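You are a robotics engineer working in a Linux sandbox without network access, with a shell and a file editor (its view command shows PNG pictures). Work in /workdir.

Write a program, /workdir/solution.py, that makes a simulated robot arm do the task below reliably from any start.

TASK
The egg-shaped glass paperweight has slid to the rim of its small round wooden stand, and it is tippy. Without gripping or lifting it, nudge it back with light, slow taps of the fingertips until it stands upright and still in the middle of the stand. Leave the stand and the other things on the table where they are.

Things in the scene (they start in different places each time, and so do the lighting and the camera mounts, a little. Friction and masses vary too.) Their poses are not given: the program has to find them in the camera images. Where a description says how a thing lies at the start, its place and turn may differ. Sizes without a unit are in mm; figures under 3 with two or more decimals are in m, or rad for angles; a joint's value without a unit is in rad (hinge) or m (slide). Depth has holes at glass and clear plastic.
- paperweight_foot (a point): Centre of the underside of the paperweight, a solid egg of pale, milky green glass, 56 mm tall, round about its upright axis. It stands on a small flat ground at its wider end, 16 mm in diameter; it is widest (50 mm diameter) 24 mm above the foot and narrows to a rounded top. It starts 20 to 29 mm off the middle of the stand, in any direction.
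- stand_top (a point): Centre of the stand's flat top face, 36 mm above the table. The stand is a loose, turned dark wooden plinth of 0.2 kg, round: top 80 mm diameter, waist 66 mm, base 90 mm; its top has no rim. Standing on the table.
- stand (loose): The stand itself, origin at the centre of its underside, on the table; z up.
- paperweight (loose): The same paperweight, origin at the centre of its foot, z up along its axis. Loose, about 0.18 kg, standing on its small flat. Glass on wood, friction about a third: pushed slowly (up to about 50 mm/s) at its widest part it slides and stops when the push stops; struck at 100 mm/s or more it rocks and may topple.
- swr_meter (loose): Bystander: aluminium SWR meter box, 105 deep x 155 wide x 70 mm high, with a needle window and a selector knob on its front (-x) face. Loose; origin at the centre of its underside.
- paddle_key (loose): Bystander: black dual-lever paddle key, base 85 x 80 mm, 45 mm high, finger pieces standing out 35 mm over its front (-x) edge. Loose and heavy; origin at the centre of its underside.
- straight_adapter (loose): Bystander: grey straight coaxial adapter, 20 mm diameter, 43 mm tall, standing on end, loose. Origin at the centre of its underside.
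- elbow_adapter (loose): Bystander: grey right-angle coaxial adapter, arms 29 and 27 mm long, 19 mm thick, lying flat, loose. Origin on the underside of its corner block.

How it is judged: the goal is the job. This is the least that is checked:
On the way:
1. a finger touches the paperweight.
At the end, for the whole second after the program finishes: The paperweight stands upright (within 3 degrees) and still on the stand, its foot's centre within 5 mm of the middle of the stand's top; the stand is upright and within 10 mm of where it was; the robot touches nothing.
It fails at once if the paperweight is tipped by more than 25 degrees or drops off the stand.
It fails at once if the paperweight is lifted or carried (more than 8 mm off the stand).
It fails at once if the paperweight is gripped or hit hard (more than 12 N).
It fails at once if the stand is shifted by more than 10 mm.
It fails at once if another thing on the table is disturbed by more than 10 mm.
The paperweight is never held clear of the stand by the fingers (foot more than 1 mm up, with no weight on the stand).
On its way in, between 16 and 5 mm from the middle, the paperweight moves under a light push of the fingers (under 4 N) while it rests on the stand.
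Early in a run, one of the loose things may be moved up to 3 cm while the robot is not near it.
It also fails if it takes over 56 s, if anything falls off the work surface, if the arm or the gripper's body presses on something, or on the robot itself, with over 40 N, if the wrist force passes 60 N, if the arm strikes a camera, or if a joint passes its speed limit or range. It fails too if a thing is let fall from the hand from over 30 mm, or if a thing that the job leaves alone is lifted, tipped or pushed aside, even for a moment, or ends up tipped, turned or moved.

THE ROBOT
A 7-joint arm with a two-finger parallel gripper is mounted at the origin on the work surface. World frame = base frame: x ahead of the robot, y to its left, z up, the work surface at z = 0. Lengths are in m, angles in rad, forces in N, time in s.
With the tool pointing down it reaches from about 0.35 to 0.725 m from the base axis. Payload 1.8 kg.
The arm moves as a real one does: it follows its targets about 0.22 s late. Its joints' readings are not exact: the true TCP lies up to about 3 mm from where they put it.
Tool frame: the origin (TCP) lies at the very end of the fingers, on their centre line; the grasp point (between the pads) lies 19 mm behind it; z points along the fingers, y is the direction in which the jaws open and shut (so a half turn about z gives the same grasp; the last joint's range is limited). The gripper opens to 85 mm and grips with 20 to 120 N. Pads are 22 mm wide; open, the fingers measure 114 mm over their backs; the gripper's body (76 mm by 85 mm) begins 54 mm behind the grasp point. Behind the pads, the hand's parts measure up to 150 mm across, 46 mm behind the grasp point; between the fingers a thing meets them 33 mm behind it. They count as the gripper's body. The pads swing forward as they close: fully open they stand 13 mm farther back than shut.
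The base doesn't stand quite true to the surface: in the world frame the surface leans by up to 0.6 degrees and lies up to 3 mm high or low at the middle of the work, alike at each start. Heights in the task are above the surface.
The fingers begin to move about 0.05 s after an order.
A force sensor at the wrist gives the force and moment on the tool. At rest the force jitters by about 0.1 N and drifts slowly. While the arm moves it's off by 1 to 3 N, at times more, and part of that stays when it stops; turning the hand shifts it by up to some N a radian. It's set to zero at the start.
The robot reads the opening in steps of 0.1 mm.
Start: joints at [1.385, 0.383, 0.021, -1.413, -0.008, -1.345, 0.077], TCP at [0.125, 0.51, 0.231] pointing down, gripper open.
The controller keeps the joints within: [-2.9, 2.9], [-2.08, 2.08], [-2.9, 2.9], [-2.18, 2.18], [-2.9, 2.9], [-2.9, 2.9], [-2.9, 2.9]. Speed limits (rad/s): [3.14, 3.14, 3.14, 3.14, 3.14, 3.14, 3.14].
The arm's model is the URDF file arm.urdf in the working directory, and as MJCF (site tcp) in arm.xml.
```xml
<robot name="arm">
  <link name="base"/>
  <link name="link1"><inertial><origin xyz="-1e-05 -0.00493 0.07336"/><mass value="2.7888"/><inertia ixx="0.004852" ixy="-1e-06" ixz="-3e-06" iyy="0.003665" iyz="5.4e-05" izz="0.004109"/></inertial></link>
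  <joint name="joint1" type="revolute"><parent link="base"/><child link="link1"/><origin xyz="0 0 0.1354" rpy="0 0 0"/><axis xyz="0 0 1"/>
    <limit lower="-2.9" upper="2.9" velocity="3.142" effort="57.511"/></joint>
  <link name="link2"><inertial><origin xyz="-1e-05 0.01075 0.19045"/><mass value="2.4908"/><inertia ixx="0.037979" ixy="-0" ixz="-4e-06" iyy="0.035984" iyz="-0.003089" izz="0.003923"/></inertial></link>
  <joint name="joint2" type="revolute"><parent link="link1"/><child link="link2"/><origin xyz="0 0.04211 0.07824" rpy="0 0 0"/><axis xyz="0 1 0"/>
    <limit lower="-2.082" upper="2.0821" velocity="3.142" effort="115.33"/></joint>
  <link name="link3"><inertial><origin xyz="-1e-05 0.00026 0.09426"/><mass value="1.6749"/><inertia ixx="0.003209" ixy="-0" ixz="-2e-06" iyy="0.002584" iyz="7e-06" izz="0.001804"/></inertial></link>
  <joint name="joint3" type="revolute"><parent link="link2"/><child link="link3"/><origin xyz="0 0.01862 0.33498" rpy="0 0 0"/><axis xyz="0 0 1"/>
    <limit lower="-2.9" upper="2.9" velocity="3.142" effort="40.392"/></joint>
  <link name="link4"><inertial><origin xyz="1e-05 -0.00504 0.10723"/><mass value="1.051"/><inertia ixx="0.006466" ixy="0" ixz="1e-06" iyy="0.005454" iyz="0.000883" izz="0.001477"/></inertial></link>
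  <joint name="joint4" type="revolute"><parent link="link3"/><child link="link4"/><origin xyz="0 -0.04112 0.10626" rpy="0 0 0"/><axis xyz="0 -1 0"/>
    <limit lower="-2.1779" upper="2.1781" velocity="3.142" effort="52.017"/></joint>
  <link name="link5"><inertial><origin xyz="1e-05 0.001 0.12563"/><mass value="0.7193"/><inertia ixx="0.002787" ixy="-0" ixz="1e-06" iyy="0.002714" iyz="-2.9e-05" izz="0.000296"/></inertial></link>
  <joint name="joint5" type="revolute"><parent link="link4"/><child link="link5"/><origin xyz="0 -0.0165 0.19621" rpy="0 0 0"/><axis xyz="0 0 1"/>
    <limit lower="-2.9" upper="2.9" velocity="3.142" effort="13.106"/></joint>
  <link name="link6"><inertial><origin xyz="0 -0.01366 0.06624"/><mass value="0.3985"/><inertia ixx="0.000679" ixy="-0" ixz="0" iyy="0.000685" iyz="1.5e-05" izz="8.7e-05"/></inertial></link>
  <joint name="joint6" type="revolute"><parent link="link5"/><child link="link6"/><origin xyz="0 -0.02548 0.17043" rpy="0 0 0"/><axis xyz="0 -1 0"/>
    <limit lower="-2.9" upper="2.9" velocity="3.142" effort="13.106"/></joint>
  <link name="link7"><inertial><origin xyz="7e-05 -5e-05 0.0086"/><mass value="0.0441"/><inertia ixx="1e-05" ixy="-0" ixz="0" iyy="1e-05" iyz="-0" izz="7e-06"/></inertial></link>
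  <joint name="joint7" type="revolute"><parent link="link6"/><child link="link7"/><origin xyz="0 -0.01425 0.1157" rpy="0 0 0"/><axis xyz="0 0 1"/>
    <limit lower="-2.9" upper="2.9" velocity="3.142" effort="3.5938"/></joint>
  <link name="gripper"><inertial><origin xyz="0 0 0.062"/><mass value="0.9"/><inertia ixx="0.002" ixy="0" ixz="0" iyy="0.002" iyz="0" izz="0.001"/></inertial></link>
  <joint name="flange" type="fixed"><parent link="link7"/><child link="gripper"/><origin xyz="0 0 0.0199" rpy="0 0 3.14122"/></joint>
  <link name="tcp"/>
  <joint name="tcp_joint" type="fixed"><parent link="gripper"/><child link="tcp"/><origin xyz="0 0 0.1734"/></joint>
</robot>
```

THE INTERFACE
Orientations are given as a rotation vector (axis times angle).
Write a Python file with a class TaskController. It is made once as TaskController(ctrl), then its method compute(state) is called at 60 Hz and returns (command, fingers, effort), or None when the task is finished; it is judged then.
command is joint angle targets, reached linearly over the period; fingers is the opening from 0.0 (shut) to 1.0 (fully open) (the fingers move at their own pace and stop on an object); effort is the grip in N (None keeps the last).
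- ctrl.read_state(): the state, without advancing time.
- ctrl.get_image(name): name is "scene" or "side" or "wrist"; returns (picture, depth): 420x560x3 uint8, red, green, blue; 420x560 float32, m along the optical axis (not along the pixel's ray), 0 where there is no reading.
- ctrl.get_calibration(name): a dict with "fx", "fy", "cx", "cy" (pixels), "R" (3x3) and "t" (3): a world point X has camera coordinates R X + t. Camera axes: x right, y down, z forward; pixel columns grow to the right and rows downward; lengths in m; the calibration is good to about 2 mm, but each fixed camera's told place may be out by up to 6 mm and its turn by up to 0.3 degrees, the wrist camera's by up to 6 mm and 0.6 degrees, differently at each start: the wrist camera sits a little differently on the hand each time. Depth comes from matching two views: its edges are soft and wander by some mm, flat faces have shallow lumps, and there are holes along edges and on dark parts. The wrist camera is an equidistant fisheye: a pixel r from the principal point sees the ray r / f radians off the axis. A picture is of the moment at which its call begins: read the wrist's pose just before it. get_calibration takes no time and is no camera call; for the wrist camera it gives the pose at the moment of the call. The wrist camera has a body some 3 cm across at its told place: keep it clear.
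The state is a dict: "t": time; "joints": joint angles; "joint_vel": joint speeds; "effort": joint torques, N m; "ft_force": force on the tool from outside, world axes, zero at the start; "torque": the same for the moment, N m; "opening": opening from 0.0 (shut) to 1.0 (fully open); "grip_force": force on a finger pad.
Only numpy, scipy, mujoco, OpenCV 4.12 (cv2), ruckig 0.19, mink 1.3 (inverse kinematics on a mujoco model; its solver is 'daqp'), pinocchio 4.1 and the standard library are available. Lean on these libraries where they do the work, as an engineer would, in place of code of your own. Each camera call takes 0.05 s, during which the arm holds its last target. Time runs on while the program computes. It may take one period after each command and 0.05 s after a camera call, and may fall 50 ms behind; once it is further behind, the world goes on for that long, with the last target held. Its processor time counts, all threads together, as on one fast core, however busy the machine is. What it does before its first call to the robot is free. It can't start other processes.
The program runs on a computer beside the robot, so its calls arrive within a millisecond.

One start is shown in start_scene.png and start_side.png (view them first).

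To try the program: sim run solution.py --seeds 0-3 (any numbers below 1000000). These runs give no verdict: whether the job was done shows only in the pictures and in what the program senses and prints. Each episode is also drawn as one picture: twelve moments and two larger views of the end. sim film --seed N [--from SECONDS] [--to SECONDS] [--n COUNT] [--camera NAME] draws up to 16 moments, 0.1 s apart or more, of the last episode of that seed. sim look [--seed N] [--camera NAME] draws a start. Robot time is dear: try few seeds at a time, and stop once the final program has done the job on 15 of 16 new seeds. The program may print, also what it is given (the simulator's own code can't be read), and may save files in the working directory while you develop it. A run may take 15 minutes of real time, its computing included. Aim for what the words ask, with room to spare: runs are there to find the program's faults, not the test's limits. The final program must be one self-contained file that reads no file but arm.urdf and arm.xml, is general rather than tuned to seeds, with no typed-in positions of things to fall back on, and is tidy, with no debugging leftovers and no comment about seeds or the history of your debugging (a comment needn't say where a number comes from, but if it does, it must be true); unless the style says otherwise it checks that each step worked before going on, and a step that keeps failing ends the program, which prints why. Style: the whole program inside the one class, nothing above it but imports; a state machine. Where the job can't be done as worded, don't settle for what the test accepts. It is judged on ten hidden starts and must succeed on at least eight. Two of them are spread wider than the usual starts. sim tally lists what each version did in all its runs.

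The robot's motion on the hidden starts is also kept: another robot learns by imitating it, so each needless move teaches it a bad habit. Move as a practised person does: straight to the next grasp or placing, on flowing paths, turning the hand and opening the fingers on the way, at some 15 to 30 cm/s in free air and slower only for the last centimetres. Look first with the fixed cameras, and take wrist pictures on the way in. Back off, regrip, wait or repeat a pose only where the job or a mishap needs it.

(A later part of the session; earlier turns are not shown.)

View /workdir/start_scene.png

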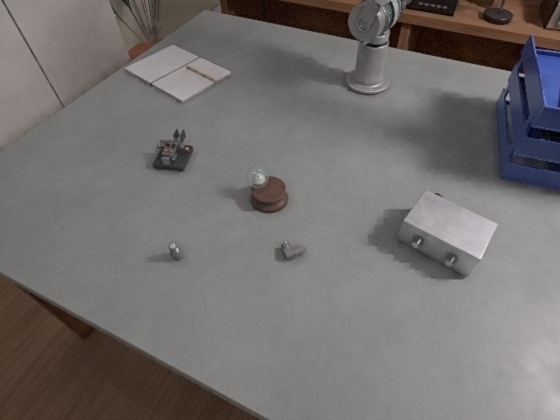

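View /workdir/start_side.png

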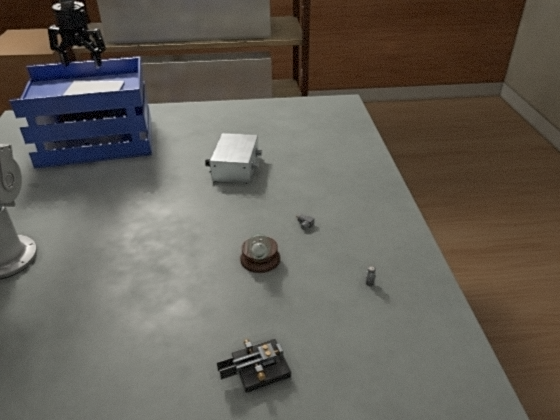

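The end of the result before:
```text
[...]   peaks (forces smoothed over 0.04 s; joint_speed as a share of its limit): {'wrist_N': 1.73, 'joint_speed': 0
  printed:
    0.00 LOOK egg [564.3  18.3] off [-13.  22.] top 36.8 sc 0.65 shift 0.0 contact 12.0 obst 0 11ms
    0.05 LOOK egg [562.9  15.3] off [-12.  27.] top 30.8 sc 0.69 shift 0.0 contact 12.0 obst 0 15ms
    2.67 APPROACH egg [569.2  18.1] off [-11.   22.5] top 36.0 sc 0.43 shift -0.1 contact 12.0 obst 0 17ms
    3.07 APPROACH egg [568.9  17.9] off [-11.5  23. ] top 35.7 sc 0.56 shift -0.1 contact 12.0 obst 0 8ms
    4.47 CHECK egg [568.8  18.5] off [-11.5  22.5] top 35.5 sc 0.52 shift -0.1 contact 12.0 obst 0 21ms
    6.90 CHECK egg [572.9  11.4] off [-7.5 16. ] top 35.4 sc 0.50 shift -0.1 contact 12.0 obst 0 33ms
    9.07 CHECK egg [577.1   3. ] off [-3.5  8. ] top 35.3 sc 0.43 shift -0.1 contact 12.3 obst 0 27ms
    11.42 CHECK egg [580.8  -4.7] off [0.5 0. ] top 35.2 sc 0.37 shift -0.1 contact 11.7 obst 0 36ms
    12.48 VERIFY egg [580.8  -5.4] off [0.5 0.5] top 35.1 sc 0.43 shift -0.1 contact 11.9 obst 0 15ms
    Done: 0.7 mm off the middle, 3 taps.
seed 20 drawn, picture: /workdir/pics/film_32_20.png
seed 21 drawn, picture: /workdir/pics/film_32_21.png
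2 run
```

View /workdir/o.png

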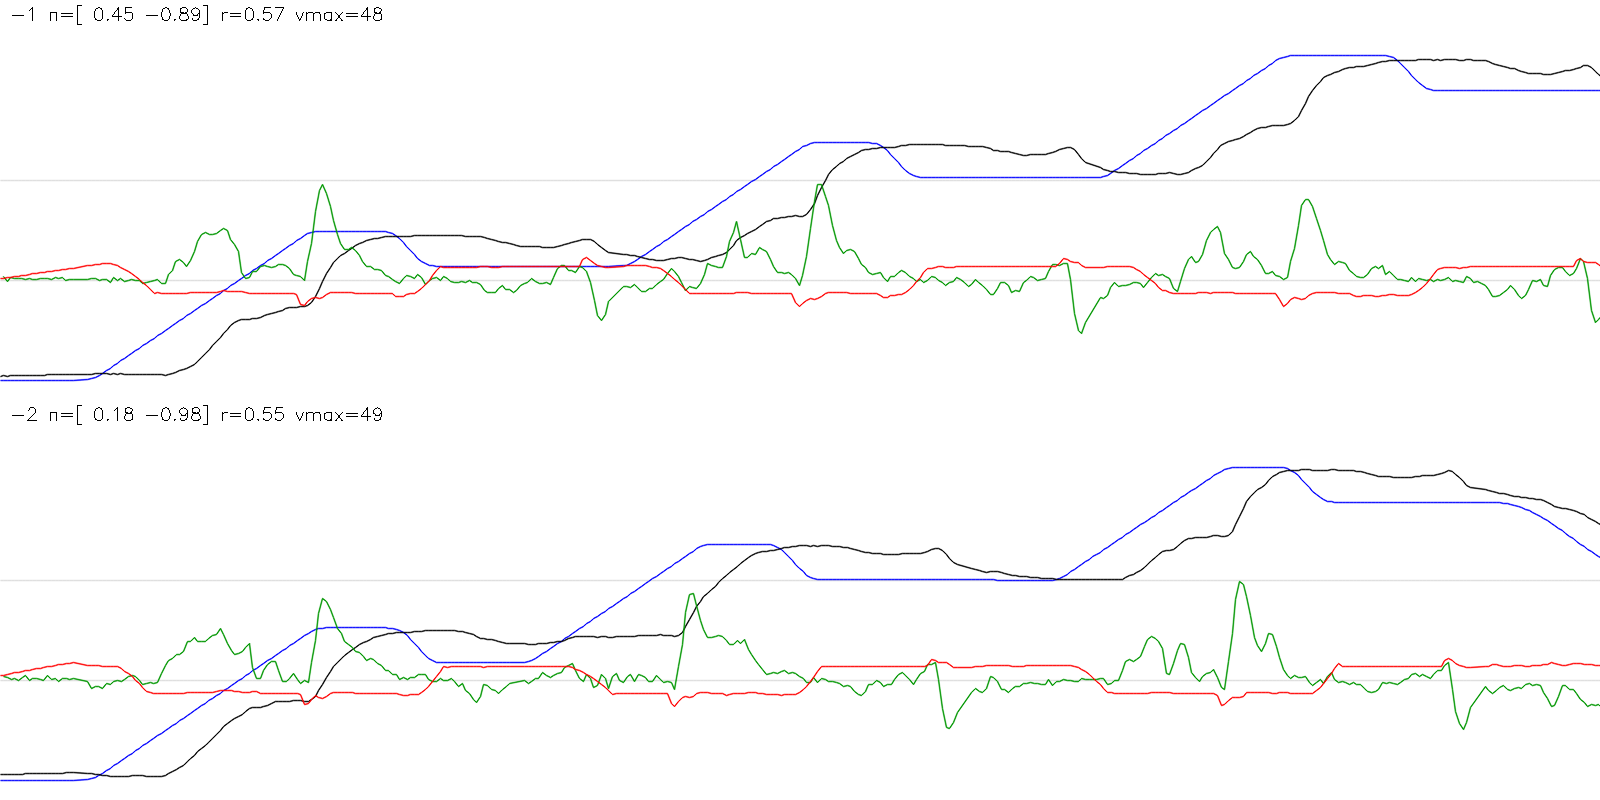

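```bash
cd /workdir; python3 - <<'E'
s=open('solution.py').read()
def R(a,b):
    global s
    assert s.count(a)==1,a
    s=s.replace(a,b)
R("CENTRED = 0.002\n","LARGE_TURN = 0.4            # the camera's mount error turns too, so look again after it\n    CENTRED = 0.0025\n")
R('''        return self._begin_tap() if self._finished() else "TURN"
''','''        if abs(self.path[-1, 3] - self.path[0, 3]) > self.LARGE_TURN:
            return "CHECK" if self._arrived(0.001) else "TURN"
        return self._begin_tap() if self._finished() else "TURN"
''')
R('''        self.lengths = np.r_[0.0, np.cumsum(np.maximum(np.linalg.norm(steps[:, :3], axis=1), turning))]
''','''        travel = np.linalg.norm(steps[:, :3], axis=1)
        self.lengths = np.r_[0.0, np.cumsum(np.maximum(travel, turning))]
''')
open('solution.py','w').write(s)
E
cat > chk.py <<'E'
import sys
src=open('v2.py').read().split('for f,k in zip')[0];exec(src)
for f in sorted(glob.glob('data/r_*'))[int(sys.argv[1]):]:
    pics,tr,seen=pickle.load(open(f,'rb'));o=[]
    for n,st,c,(im,dp) in pics[-3:]:
        try: r=see(c,im,dp,n=='wrist',seen.egg,.008);o+=[n,r[8]*1]
        except Exception as e: o+=[n,'-']
    print((seen.egg-seen.stand)*1e3,*o)
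E
python3 chk.py 0 2>/dev/null; cat solution.py devtail.py fB.py > dev.py; sim run dev.py --seeds 22 | grep -v egg; sim run solution.py --seeds 100-107
```

```text
[-1.  -0.5] wrist [-1.4  0.8] scene [-0.1  0. ] side [-0.5 -0.4]
[0. 1.] wrist [-0.2  0.3] scene [1.8 0. ] side [ 0.5 -0.7]
[ 1. -1.] wrist [0.2 0.3] scene [1.7 0.3] side [1.8 1.1]
[0. 0.] wrist [1.3 0.2] scene [ 3.5 -0.4] side [1.7 0.1]
[0.5 0. ] wrist [1.2 0. ] scene [1.8 0.2] side [ 0.8 -0. ]
[0. 0.] wrist [ 1.1 -0.3] scene [ 1.  -0.7] side [ 0.9 -2.6]
[0.5 0. ] wrist [ 1.4 -0.1] scene [ 2.8 -1.6] side [ 2.6 -5.2]
[0.  0.5] wrist [0.4 1.1] scene [1.4 1.3] side [1.2 0. ]
[ 1.  -1.5] wrist [ 1.9 -0.6] scene [ 2.2 -0.7] side [ 2.  -1.5]
[ 0.5 -0.5] wrist [1.5 0.2] scene [1.2 0.1] side [ 2.  -1.7]
[0.5 1.5] wrist [1.2 0.7] scene [2.8 0.7] side [1.2 0.1]
[-0.5 -1. ] wrist [ 0.5 -0.5] scene [1.7 0.1] side [ 1.6 -3.4]
[-1.  -0.5] wrist [ 0.1 -1.2] scene [-0.2 -1.4] side [ 0.3 -3.1]
[0.5 1.5] wrist [-0.   0.4] scene [ 0.5 -0.4] side [ 2.  -1.6]
[0. 0.] wrist [ 0.8 -0.3] scene [0.8 0.5] side [1.4 1.1]
[0.5 0.5] wrist [1.  0.6] scene [0.8 0.6] side [ 1.6 -0.4]
seed 22: ran (21.92 s)
  peaks (forces smoothed over 0.04 s; joint_speed as a share of its limit): {'wrist_N': 1.74, 'joint_speed': 0.49}
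  printed:
       TURN 2 deg
       TURN -10 deg
    Mishap: the paperweight does not stay in the middle.
       TURN -1 deg
       TURN -91 deg
    Done: 2.1 mm off the middle, 5 taps.
seed 22 drawn, picture: /workdir/pics/film_33_22.png
1 run
seed 100: ran (12.3 s)
  peaks (forces smoothed over 0.04 s; joint_speed as a share of its limit): {'wrist_N': 1.72, 'joint_speed': 0.19}
  printed:
    Done: 0.5 mm off the middle, 3 taps.
seed 101: ran (12.57 s)
  peaks (forces smoothed over 0.04 s; joint_speed as a share of its limit): {'wrist_N': 1.73, 'joint_speed': 0.24}
  printed:
    Done: 0.5 mm off the middle, 3 taps.
seed 102: ran (12.62 s)
  peaks (forces smoothed over 0.04 s; joint_speed as a share of its limit): {'wrist_N': 1.72, 'joint_speed': 0.19}
  printed:
    Done: 1.4 mm off the middle, 3 taps.
seed 103: ran (14.13 s)
  peaks (forces smoothed over 0.04 s; joint_speed as a share of its limit): {'wrist_N': 1.79, 'joint_speed': 0.17}
  printed:
    Done: 0.5 mm off the middle, 4 taps.
seed 104: ran (12.07 s)
  peaks (forces smoothed over 0.04 s; joint_speed as a share of its limit): {'wrist_N': 1.73, 'joint_speed': 0.23}
  printed:
    Done: 1.6 mm off the middle, 3 taps.
seed 105: ran (12.28 s)
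  peaks (forces smoothed over 0.04 s; joint_speed as a share of its limit): {'wrist_N': 1.73, 'joint_speed': 0.16}
  printed:
    Done: 2.1 mm off the middle, 3 taps.
seed 106: ran (14.28 s)
  peaks (forces smoothed over 0.04 s; joint_speed as a share of its limit): {'wrist_N': 1.75, 'joint_speed': 0.16}
  printed:
    Mishap: the paperweight is not to be seen standing between the fingers.
    Mishap: the paperweight is not to be seen standing between the fingers.
    Mishap: the paperweight is not to be seen standing between the fingers.
    Mishap: the paperweight is not to be seen standing between the fingers.
    Stopped: the paperweight is not to be seen standing between the fingers.
seed 107: ran (12.62 s)
  peaks (forces smoothed over 0.04 s; joint_speed as a share of its limit): {'wrist_N': 1.73, 'joint_speed': 0.17}
  printed:
    Done: 1.0 mm off the middle, 3 taps.
seed 100 drawn, picture: /workdir/pics/film_41_100.png
seed 101 drawn, picture: /workdir/pics/film_41_101.png
seed 102 drawn, picture: /workdir/pics/film_41_102.png
seed 103 drawn, picture: /workdir/pics/film_41_103.png
seed 104 drawn, picture: /workdir/pics/film_41_104.png
seed 105 drawn, picture: /workdir/pics/film_41_105.png
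seed 106 drawn, picture: /workdir/pics/film_41_106.png
seed 107 drawn, picture: /workdir/pics/film_41_107.png
8 run
```

View /workdir/pics/film_41_106.png

```bash
cd /workdir; cat solution.py devtail.py > dev.py; sim run dev.py --seeds 106,103 || sim run dev.py --seeds 106
```

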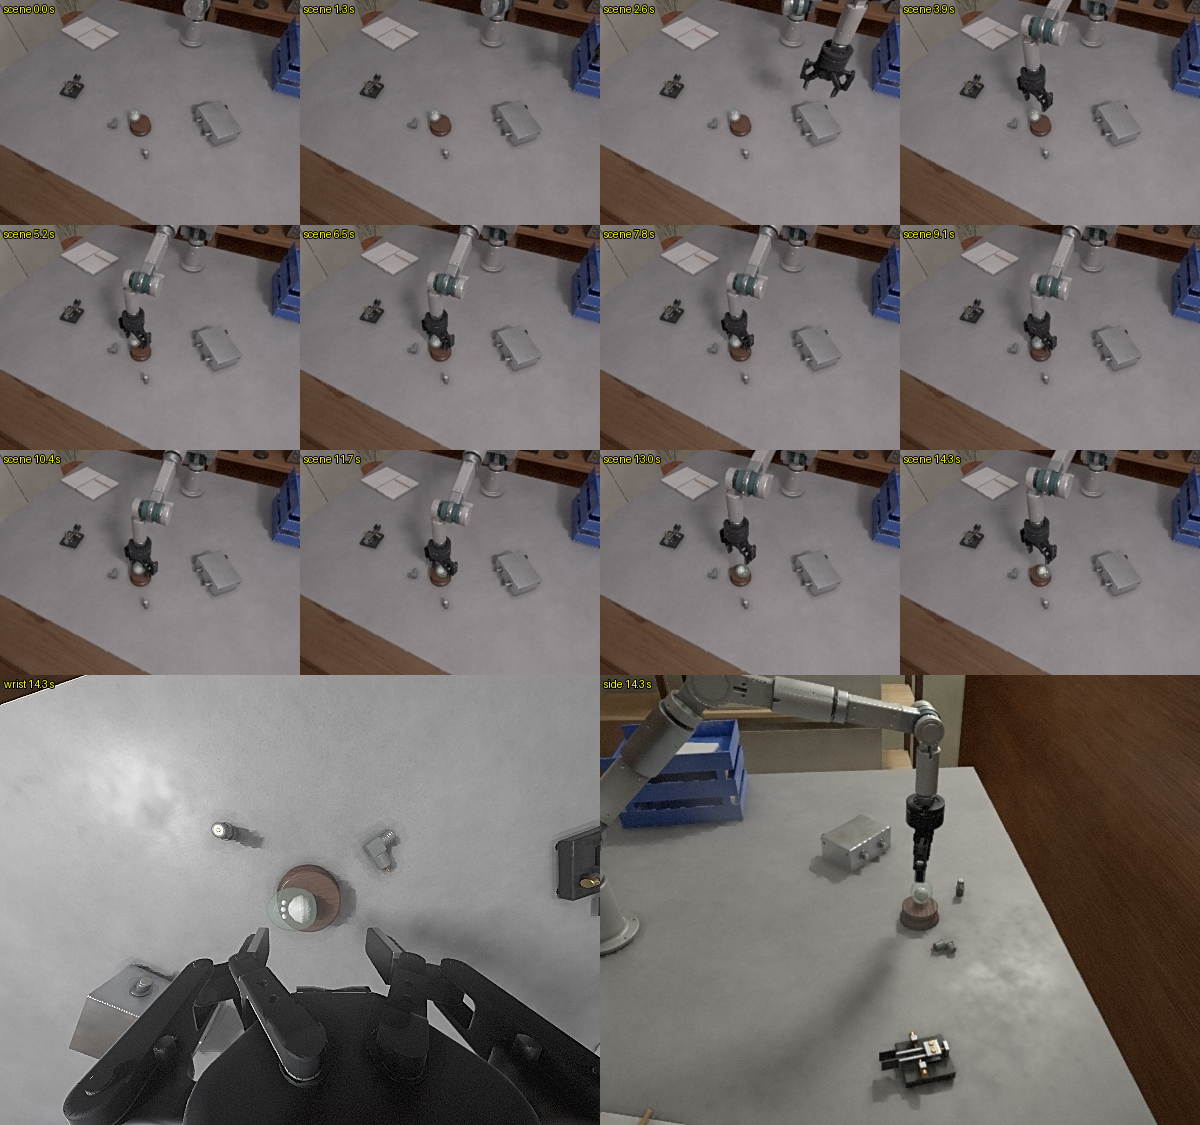

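```text
seed 106: ran (14.38 s)
  peaks (forces smoothed over 0.04 s; joint_speed as a share of its limit): {'wrist_N': 1.75, 'joint_speed': 0.16}
  printed:
    0.00 LOOK egg [678.5 -32.8] off [ -7. -25.] top 40.0 sc 0.59 shift 0.0 contact 12.0 obst 0 5ms
    0.05 LOOK egg [680.  -30.7] off [ -5. -22.] top 25.9 sc 0.22 shift 0.0 contact 12.0 obst 0 12ms
    3.10 APPROACH egg [678.6 -32.2] off [ -7.5 -28. ] top 36.4 sc 0.77 shift 0.8 contact 12.0 obst 0 11ms
    3.50 APPROACH egg [679.  -32.7] off [ -7. -27.] top 36.8 sc 0.71 shift 0.9 contact 12.0 obst 0 11ms
    4.87 CHECK egg [679.4 -33.6] off [ -7. -27.] top 36.8 sc 0.57 shift 0.9 contact 12.0 obst 5 30ms
    7.35 CHECK egg [681.7 -26.6] off [ -4.5 -20. ] top 36.8 sc 0.56 shift 0.9 contact 12.0 obst 5 25ms
    9.50 CHECK egg [684.2 -17.4] off [ -2. -11.] top 36.7 sc 0.50 shift 0.9 contact 13.9 obst 5 19ms
    11.68 CHECK None shift 0.9 contact 14.7 obst 5 26ms
    Mishap: the paperweight is not to be seen standing between the fingers.
    11.75 CHECK None shift 0.9 contact 14.7 obst 5 19ms
    Mishap: the paperweight is not to be seen standing between the fingers.
    11.82 CHECK None shift 0.9 contact 14.7 obst 5 23ms
    Mishap: the paperweight is not to be seen standing between the fingers.
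    11.88 CHECK None shift 0.9 contact 14.7 obst 5 23ms
    Mishap: the paperweight is not to be seen standing between the fingers.
    Stopped: the paperweight is not to be seen standing between the fingers.
seed 103: ran (14.23 s)
  peaks (forces smoothed over 0.04 s; joint_speed as a share of its limit): {'wrist_N': 1.79, 'joint_speed': 0.17}
  printed:
    0.00 LOOK egg [ 565.5 -135.2] off [23. -5.] top 35.3 sc 0.40 shift 0.0 contact 12.0 obst 0 11ms
    0.05 LOOK egg [ 557.  -124.9] off [26. -5.] top 38.9 sc 0.55 shift 0.0 contact 12.0 obst 0 15ms
    3.15 APPROACH egg [ 564.9 -135.1] off [ 25. -11.] top 36.1 sc 0.73 shift 2.4 contact 12.0 obst 0 8ms
    3.55 APPROACH egg [ 565.8 -135.6] off [ 25. -10.] top 35.5 sc 0.69 shift 2.3 contact 12.0 obst 0 14ms
    4.93 CHECK egg [ 565.7 -135.4] off [25.  -9.5] top 34.5 sc 0.56 shift 2.3 contact 12.0 obst 0 16ms
    6.87 CHECK egg [ 559.1 -132.9] off [18.5 -7. ] top 34.6 sc 0.57 shift 2.3 contact 12.0 obst 0 18ms
    8.63 CHECK egg [ 550.6 -129.7] off [10.5 -4. ] top 34.5 sc 0.51 shift 2.3 contact 13.8 obst 0 23ms
    10.22 CHECK egg [ 545.  -127.5] off [ 4.5 -2. ] top 34.5 sc 0.46 shift 2.3 contact 14.6 obst 0 27ms
    11.70 CHECK egg [ 540.7 -125.7] off [ 0.  -0.5] top 34.5 sc 0.43 shift 2.3 contact 14.3 obst 0 19ms
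    12.78 VERIFY egg [ 540.5 -126.3] off [0.  0.5] top 34.9 sc 0.44 shift 2.3 contact 14.5 obst 0 11ms
    Done: 0.5 mm off the middle, 4 taps.
seed 103 drawn, picture: /workdir/pics/film_43_103.png
seed 106 drawn, picture: /workdir/pics/film_43_106.png
2 run
```

```bash
cd /workdir; sim film --seed 106 --from 10.2 --to 11.7 --n 16 --camera wrist; python3 - <<'E'
import pickle,glob,numpy as np,cv2
np.set_printoptions(suppress=True,precision=2,linewidth=200)
fs=sorted(glob.glob('data/r_*'))
for i in(-1,-2):
    pics,tr,seen=pickle.load(open(fs[i],'rb'))
    if seen.egg[0]>.65: break
print(i,len(fs))
import shutil;shutil.copy(fs[i],'data/fail106.pkl')
k=[x for x in tr if 9.4<x[0]['t']<11.7];q0=k[0][0]['joints']
for x in k[::2]: print(round(x[0]['t'],2),x[1],(x[2]-k[0][2])[:3]*1e3,(x[3]-k[0][2])[:3]*1e3,(x[0]['joints']-q0)*1e3,x[0]['effort'][[0,2,4]],x[0]['ft_force'])
E
python3 tr2.py -1 -2 5
```

View /workdir/o.png

```text
picture: /workdir/pics/part_1_106.png
-1 19
9.42 EASE [0. 0. 0.] [ 0.8   2.37 -0.55] [0. 0. 0. 0. 0. 0. 0.] [-1.16 -1.78 -0.84] [ 2.2  -2.13  0.41]
9.45 EASE [0. 0. 0.] [ 0.6   2.14 -0.68] [-0.2  -0.03  0.01 -0.48 -0.34  0.   -0.05] [-1.18 -1.81 -0.85] [ 2.63 -2.03  0.16]
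9.48 CHECK [0. 0. 0.] [ 0.48  1.77 -0.74] [-0.39 -0.06 -0.02 -0.81 -1.11  0.02 -0.11] [-1.2  -1.83 -0.83] [ 2.75 -2.47  0.31]
9.57 TAP [0.01 0.03 0.  ] [ 0.17  0.97 -0.97] [-0.95 -0.03 -0.07 -1.58 -2.43  0.01 -0.19] [-0.97 -1.9  -0.8 ] [ 2.25 -1.97  0.24]
9.6 TAP [0.06 0.24 0.  ] [ 0.09  0.86 -1.02] [-1.08 -0.05 -0.04 -1.77 -2.52  0.01 -0.21] [-1.02 -1.93 -0.8 ] [ 2.5  -2.06  0.05]
9.63 TAP [0.17 0.66 0.  ] [ 0.    0.79 -1.1 ] [-1.18 -0.03 -0.02 -1.95 -2.54  0.01 -0.24] [-1.09 -1.96 -0.81] [ 2.49 -2.09 -0.05]
9.67 TAP [0.3  1.14 0.  ] [-0.06  0.74 -1.14] [-1.23 -0.02 -0.04 -2.09 -2.55 -0.   -0.26] [-1.09 -2.   -0.83] [ 2.52 -2.09 -0.16]
9.7 TAP [0.42 1.62 0.  ] [-0.08  0.66 -1.15] [-1.26 -0.03 -0.03 -2.15 -2.81 -0.01 -0.23] [-0.98 -2.02 -0.82] [ 2.71 -2.18 -0.08]
9.73 TAP [0.55 2.11 0.  ] [-0.07  0.56 -1.14] [-1.27 -0.03 -0.03 -2.16 -3.14  0.02 -0.24] [-0.61 -2.06 -0.8 ] [ 2.53 -1.99  0.08]
9.77 TAP [0.67 2.59 0.  ] [-0.08  0.52 -1.14] [-1.28 -0.04 -0.05 -2.18 -3.2   0.   -0.23] [-0.14 -2.09 -0.81] [ 2.52 -2.15  0.14]
9.8 TAP [0.8  3.08 0.  ] [-0.08  0.54 -1.14] [-1.25 -0.03 -0.04 -2.17 -3.21 -0.   -0.24] [ 0.42 -2.11 -0.81] [ 2.57 -1.92  0.04]
9.83 TAP [0.92 3.56 0.  ] [-0.08  0.53 -1.15] [-1.24 -0.03 -0.04 -2.18 -3.28 -0.   -0.24] [ 1.05 -2.15 -0.81] [ 2.51 -2.14 -0.  ]
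9.87 TAP [1.05 4.04 0.  ] [-0.08  0.53 -1.16] [-1.25 -0.01 -0.02 -2.17 -3.28 -0.01  0.4 ] [ 1.75 -2.18 -0.82] [ 2.7  -2.17 -0.  ]
9.9 TAP [1.17 4.53 0.  ] [-0.07  0.49 -1.13] [-1.19 -0.03 -0.06 -2.17 -3.52 -0.    1.07] [ 1.81 -2.21 -0.81] [ 2.4  -2.3   0.18]
9.93 TAP [1.3  5.01 0.  ] [-0.04  0.45 -1.11] [-0.92 -0.02 -0.11 -2.15 -4.19 -0.    1.76] [ 1.91 -2.23 -0.77] [ 2.73 -2.61  0.07]
9.97 TAP [1.43 5.5  0.  ] [-0.03  0.61 -1.06] [-0.42 -0.05 -0.12 -2.16 -4.8  -0.04  2.46] [ 1.89 -2.27 -0.73] [ 2.63 -2.35  0.44]
10.0 TAP [1.55 5.98 0.  ] [-0.07  0.81 -1.  ] [ 0.2  -0.08 -0.15 -2.13 -5.52 -0.32  3.15] [ 1.89 -2.28 -0.67] [ 2.62 -2.67  0.73]
10.03 TAP [1.68 6.46 0.  ] [-0.24  1.26 -1.01] [ 0.9  -0.07 -0.18 -2.15 -5.52 -0.84  3.88] [ 1.99 -2.3  -0.56] [ 2.88 -2.77  0.52]
10.07 TAP [1.8  6.95 0.  ] [-0.4   1.84 -1.04] [ 1.72 -0.04 -0.15 -2.16 -5.5  -1.32  4.59] [ 1.92 -2.33 -0.47] [ 2.9  -2.61  0.47]
10.1 TAP [1.93 7.43 0.  ] [-0.53  2.29 -0.96] [ 2.64 -0.03 -0.19 -1.97 -6.01 -2.07  5.32] [ 1.8  -2.36 -0.37] [ 2.22 -2.7   0.82]
10.13 TAP [2.05 7.92 0.  ] [-0.31  2.76 -0.7 ] [ 3.46 -0.04 -0.21 -1.26 -6.36 -2.44  6.07] [ 1.98 -2.37 -0.25] [ 2.44 -2.88  0.72]
10.17 TAP [2.17 8.38 0.  ] [ 0.04  3.37 -0.33] [ 4.29 -0.07 -0.2  -0.23 -6.23 -2.8   6.78] [ 2.09 -2.39 -0.1 ] [ 2.35 -2.15  0.34]
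10.2 TAP [2.25 8.7  0.  ] [0.43 3.83 0.07] [ 5.23 -0.08 -0.2   0.85 -6.96 -3.18  7.49] [ 1.91 -2.41  0.03] [ 2.2  -2.23  0.77]
10.23 TAP [2.28 8.78 0.  ] [0.85 4.2  0.48] [ 6.14 -0.07 -0.39  1.97 -7.53 -3.47  8.19] [ 1.96 -2.12  0.14] [ 2.58 -2.4   0.82]
10.27 TAP [2.28 8.78 0.  ] [1.18 4.68 0.85] [ 6.88 -0.1  -0.66  3.   -7.16 -3.84  8.92] [ 2.21 -2.02  0.13] [ 2.04 -2.67  1.05]
10.3 TAP [2.28 8.78 0.  ] [1.51 5.27 1.17] [ 7.64 -0.08 -0.77  3.98 -6.73 -4.14  9.56] [ 2.19 -2.04  0.13] [ 2.14 -2.32  0.65]
10.33 TAP [2.28 8.78 0.  ] [1.79 5.93 1.43] [ 8.4  -0.08 -0.79  4.82 -6.28 -4.39 10.13] [ 2.06 -2.08  0.13] [ 1.8  -3.04  0.79]
10.37 TAP [2.28 8.78 0.  ] [2.   6.63 1.65] [ 9.08 -0.1  -0.75  5.5  -5.57 -4.62 10.61] [ 1.94 -2.06  0.11] [ 2.34 -3.35  0.66]
10.4 TAP [2.28 8.78 0.  ] [2.18 7.17 1.82] [ 9.66 -0.1  -0.73  6.06 -5.14 -4.81 10.98] [ 1.84 -2.03  0.1 ] [ 2.49 -3.05  1.05]
10.43 TAP [2.28 8.78 0.  ] [2.32 7.51 1.97] [10.14 -0.09 -0.74  6.51 -5.11 -4.98 11.27] [ 1.84 -2.01  0.11] [ 2.54 -3.23  0.97]
10.47 TAP [2.28 8.78 0.  ] [2.46 7.74 2.03] [10.42  0.04 -0.76  6.93 -4.97 -5.05 11.5 ] [ 1.97 -1.98  0.11] [ 1.95 -2.94  1.26]
10.5 TAP [2.28 8.78 0.  ] [2.52 8.14 1.84] [10.6   0.41 -0.74  7.25 -4.04 -5.02 11.67] [ 2.04 -1.96  0.08] [ 2.27 -3.25  1.  ]
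10.53 TAP [2.28 8.78 0.  ] [2.47 8.75 1.53] [10.83  0.84 -0.65  7.38 -2.64 -4.99 11.79] [ 1.87 -1.94  0.02] [ 2.57 -2.54  0.52]
10.57 TAP [2.28 8.78 0.  ] [2.39 9.42 1.21] [11.16  1.26 -0.57  7.47 -1.24 -4.98 11.9 ] [ 1.59 -1.93 -0.05] [ 2.35 -2.29 -0.15]
10.6 TAP [2.28 8.78 0.  ] [ 2.32 10.03  0.89] [11.46  1.7  -0.49  7.54  0.   -4.94 12.  ] [ 1.33 -1.92 -0.22] [ 2.46 -2.13  0.21]
10.63 TAP [2.28 8.78 0.  ] [ 2.28 10.38  0.66] [11.79  2.04 -0.46  7.62  0.4  -4.95 12.04] [ 1.24 -1.92 -0.43] [ 2.38 -1.73  0.22]
10.67 TAP [2.28 8.78 0.  ] [ 2.23 10.35  0.49] [12.03  2.36 -0.47  7.69 -0.25 -5.1  12.08] [ 1.23 -1.91 -0.65] [ 2.66 -2.04  0.21]
10.7 TAP [2.28 8.78 0.  ] [ 2.21 10.33  0.39] [12.1   2.56 -0.52  7.78 -0.41 -5.22 12.11] [ 1.32 -1.9  -0.82] [ 2.61 -2.22  0.13]
10.73 TAP [2.28 8.78 0.  ] [ 2.21 10.31  0.29] [11.97  2.75 -0.49  7.88 -0.2  -5.24 12.13] [ 1.27 -1.91 -0.86] [ 2.8  -2.28  0.25]
10.77 TAP [2.28 8.78 0.  ] [ 2.19 10.09  0.2 ] [11.88  2.92 -0.51  7.91 -0.7  -5.3  12.16] [ 1.19 -1.9  -0.86] [ 2.48 -2.46  0.22]
10.8 TAP [2.28 8.78 0.  ] [2.21 9.72 0.16] [11.82  3.07 -0.56  7.96 -1.76 -5.34 12.17] [ 1.1  -1.9  -0.82] [ 2.55 -2.3  -0.3 ]
10.83 TAP [2.28 8.78 0.  ] [2.24 9.53 0.14] [11.8   3.16 -0.57  8.02 -2.35 -5.33 12.18] [ 1.04 -1.89 -0.8 ] [ 2.74 -2.54 -0.08]
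10.87 TAP [2.28 8.78 0.  ] [2.25 9.6  0.11] [11.82  3.22 -0.54  8.09 -2.24 -5.35 12.2 ] [ 0.97 -1.88 -0.82] [ 2.76 -2.72  0.2 ]
10.9 TAP [2.28 8.78 0.  ] [2.23 9.75 0.06] [11.89  3.29 -0.49  8.11 -1.98 -5.36 12.19] [ 0.91 -1.87 -0.85] [ 2.43 -2.28 -0.04]
10.93 TAP [2.28 8.78 0.  ] [2.22 9.8  0.02] [11.93  3.35 -0.48  8.12 -1.88 -5.37 12.2 ] [ 0.81 -1.88 -0.87] [ 2.42 -2.12  0.07]
10.97 TAP [2.28 8.78 0.  ] [2.22 9.62 0.  ] [11.87  3.4  -0.51  8.12 -2.31 -5.4  12.2 ] [ 0.73 -1.86 -0.86] [ 2.46 -2.36  0.11]
11.0 EASE [2.28 8.78 0.  ] [2.24 9.39 0.01] [11.85  3.43 -0.54  8.13 -3.03 -5.4  12.2 ] [ 0.68 -1.88 -0.83] [ 2.35 -2.6   0.21]
11.03 EASE [2.25 8.68 0.  ] [2.26 9.24 0.02] [11.81  3.46 -0.57  8.16 -3.38 -5.41 12.19] [ 0.6  -1.86 -0.81] [ 2.35 -2.45  0.33]
11.07 EASE [2.16 8.32 0.  ] [2.27 9.3  0.02] [11.83  3.46 -0.53  8.19 -3.29 -5.41 12.22] [ 0.53 -1.86 -0.82] [ 2.17 -2.53  0.43]
11.1 EASE [1.99 7.66 0.  ] [ 2.42 10.01 -0.08] [11.83  3.46 -0.58  8.17 -0.78 -4.61 11.71] [ 0.43 -1.84 -0.87] [ 1.4  -1.82  0.02]
11.13 EASE [1.78 6.87 0.  ] [ 2.88 10.69 -0.21] [12.18  3.55 -0.29  8.1   0.05 -2.93 11.79] [ 0.18 -1.83 -1.09] [ 2.12 -0.83  0.27]
11.17 EASE [1.59 6.13 0.  ] [ 3.37 10.27 -0.05] [13.07  3.53 -0.4   8.14 -3.42 -1.73 11.51] [-0.38 -1.84 -0.86] [ 2.47 -1.27  0.21]
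11.2 EASE [1.46 5.62 0.  ] [ 3.81 10.25  0.18] [13.74  3.35 -0.58  8.24 -4.82 -0.71 11.44] [-1.26 -1.84 -0.78] [ 2.81 -2.38  0.45]
11.23 EASE [1.41 5.42 0.  ] [ 3.67 10.88  0.06] [13.96  3.41 -0.51  8.21 -3.29 -0.92 11.44] [-1.39 -1.83 -0.78] [ 3.51 -1.53  0.25]
11.27 EASE [1.4 5.4 0. ] [ 3.31 11.44 -0.2 ] [14.05  3.62 -0.39  8.08 -1.71 -1.59 11.44] [-1.38 -1.83 -0.86] [ 2.87 -1.18 -0.25]
11.3 EASE [1.4 5.4 0. ] [ 3.32 11.5  -0.1 ] [14.35  3.54 -0.38  8.15 -2.23 -1.75 10.97] [-1.37 -1.83 -0.96] [ 2.98 -1.6  -0.07]
11.33 EASE [1.4 5.4 0. ] [ 3.44 11.21  0.13] [14.71  3.36 -0.48  8.24 -3.94 -1.79 10.29] [-1.37 -1.84 -0.86] [ 2.54 -2.36  0.4 ]
11.37 EASE [1.4 5.4 0. ] [ 3.44 11.4   0.05] [14.44  3.41 -0.3   8.26 -2.98 -1.69  9.74] [-2.5  -1.84 -0.87] [ 3.08 -1.8   0.39]
11.4 EASE [1.4 5.4 0. ] [ 3.19 11.51 -0.21] [13.37  3.58 -0.3   8.14  0.02 -1.93  9.24] [-1.66 -1.84 -0.98] [ 2.53 -1.2  -0.05]
11.43 EASE [1.4 5.4 0. ] [ 3.24 11.15 -0.11] [12.45  3.43 -0.25  8.24  0.87 -1.92  8.85] [-1.72 -1.86 -1.21] [ 2.35 -0.61  0.31]
11.47 EASE [1.4 5.4 0. ] [ 3.39 10.27  0.09] [11.8   3.27 -0.27  8.34 -0.65 -1.84  8.54] [-2.17 -1.88 -1.12] [ 2.73 -0.57  0.92]
11.5 EASE [1.4 5.4 0. ] [3.36 9.33 0.02] [10.98  3.4  -0.3   8.26 -1.88 -1.91  8.3 ] [-1.91 -1.89 -1.07] [ 3.13 -1.22  0.96]
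11.53 EASE [1.4 5.4 0. ] [ 3.18  8.61 -0.08] [10.02  3.52 -0.33  8.19 -1.95 -2.32  8.08] [-1.44 -1.9  -1.09] [ 2.78 -1.53  0.66]
11.57 EASE [1.4 5.4 0. ] [3.21 8.06 0.05] [ 9.3   3.38 -0.33  8.27 -2.16 -2.46  7.95] [-1.51 -1.91 -1.1 ] [ 2.71 -0.91  0.73]
11.6 EASE [1.4 5.4 0. ] [3.21 7.49 0.08] [ 8.75  3.3  -0.34  8.12 -2.8  -2.35  7.84] [-1.75 -1.92 -1.07] [ 3.29 -1.34  0.45]
11.63 EASE [1.4 5.4 0. ] [ 2.91  7.14 -0.19] [ 8.26  3.4  -0.31  7.52 -2.84 -2.42  7.74] [-1.7  -1.92 -1.08] [ 2.56 -0.69  0.55]
11.67 CHECK [1.4 5.4 0. ] [ 2.54  6.93 -0.51] [ 7.76  3.49 -0.29  6.83 -2.39 -2.52  7.68] [-1.61 -1.93 -1.11] [ 2.98 -0.9   0.66]
```

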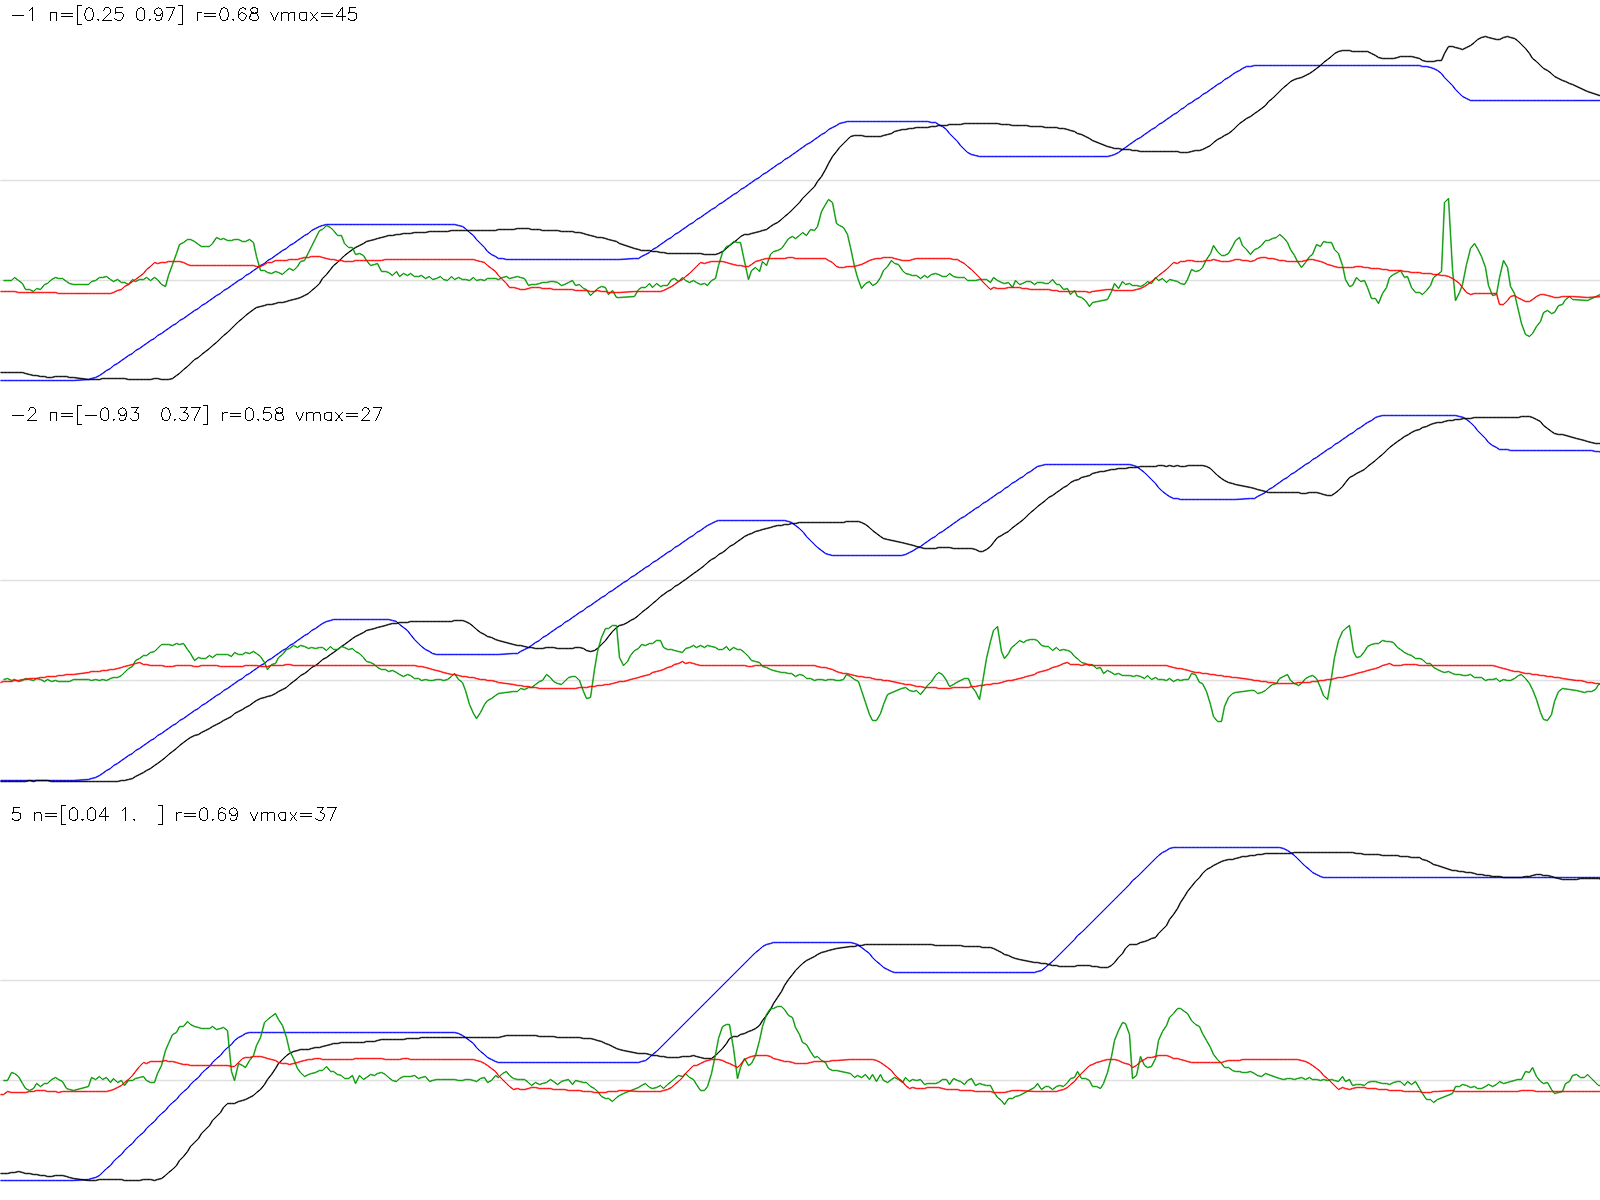

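View /workdir/pics/part_1_106.png

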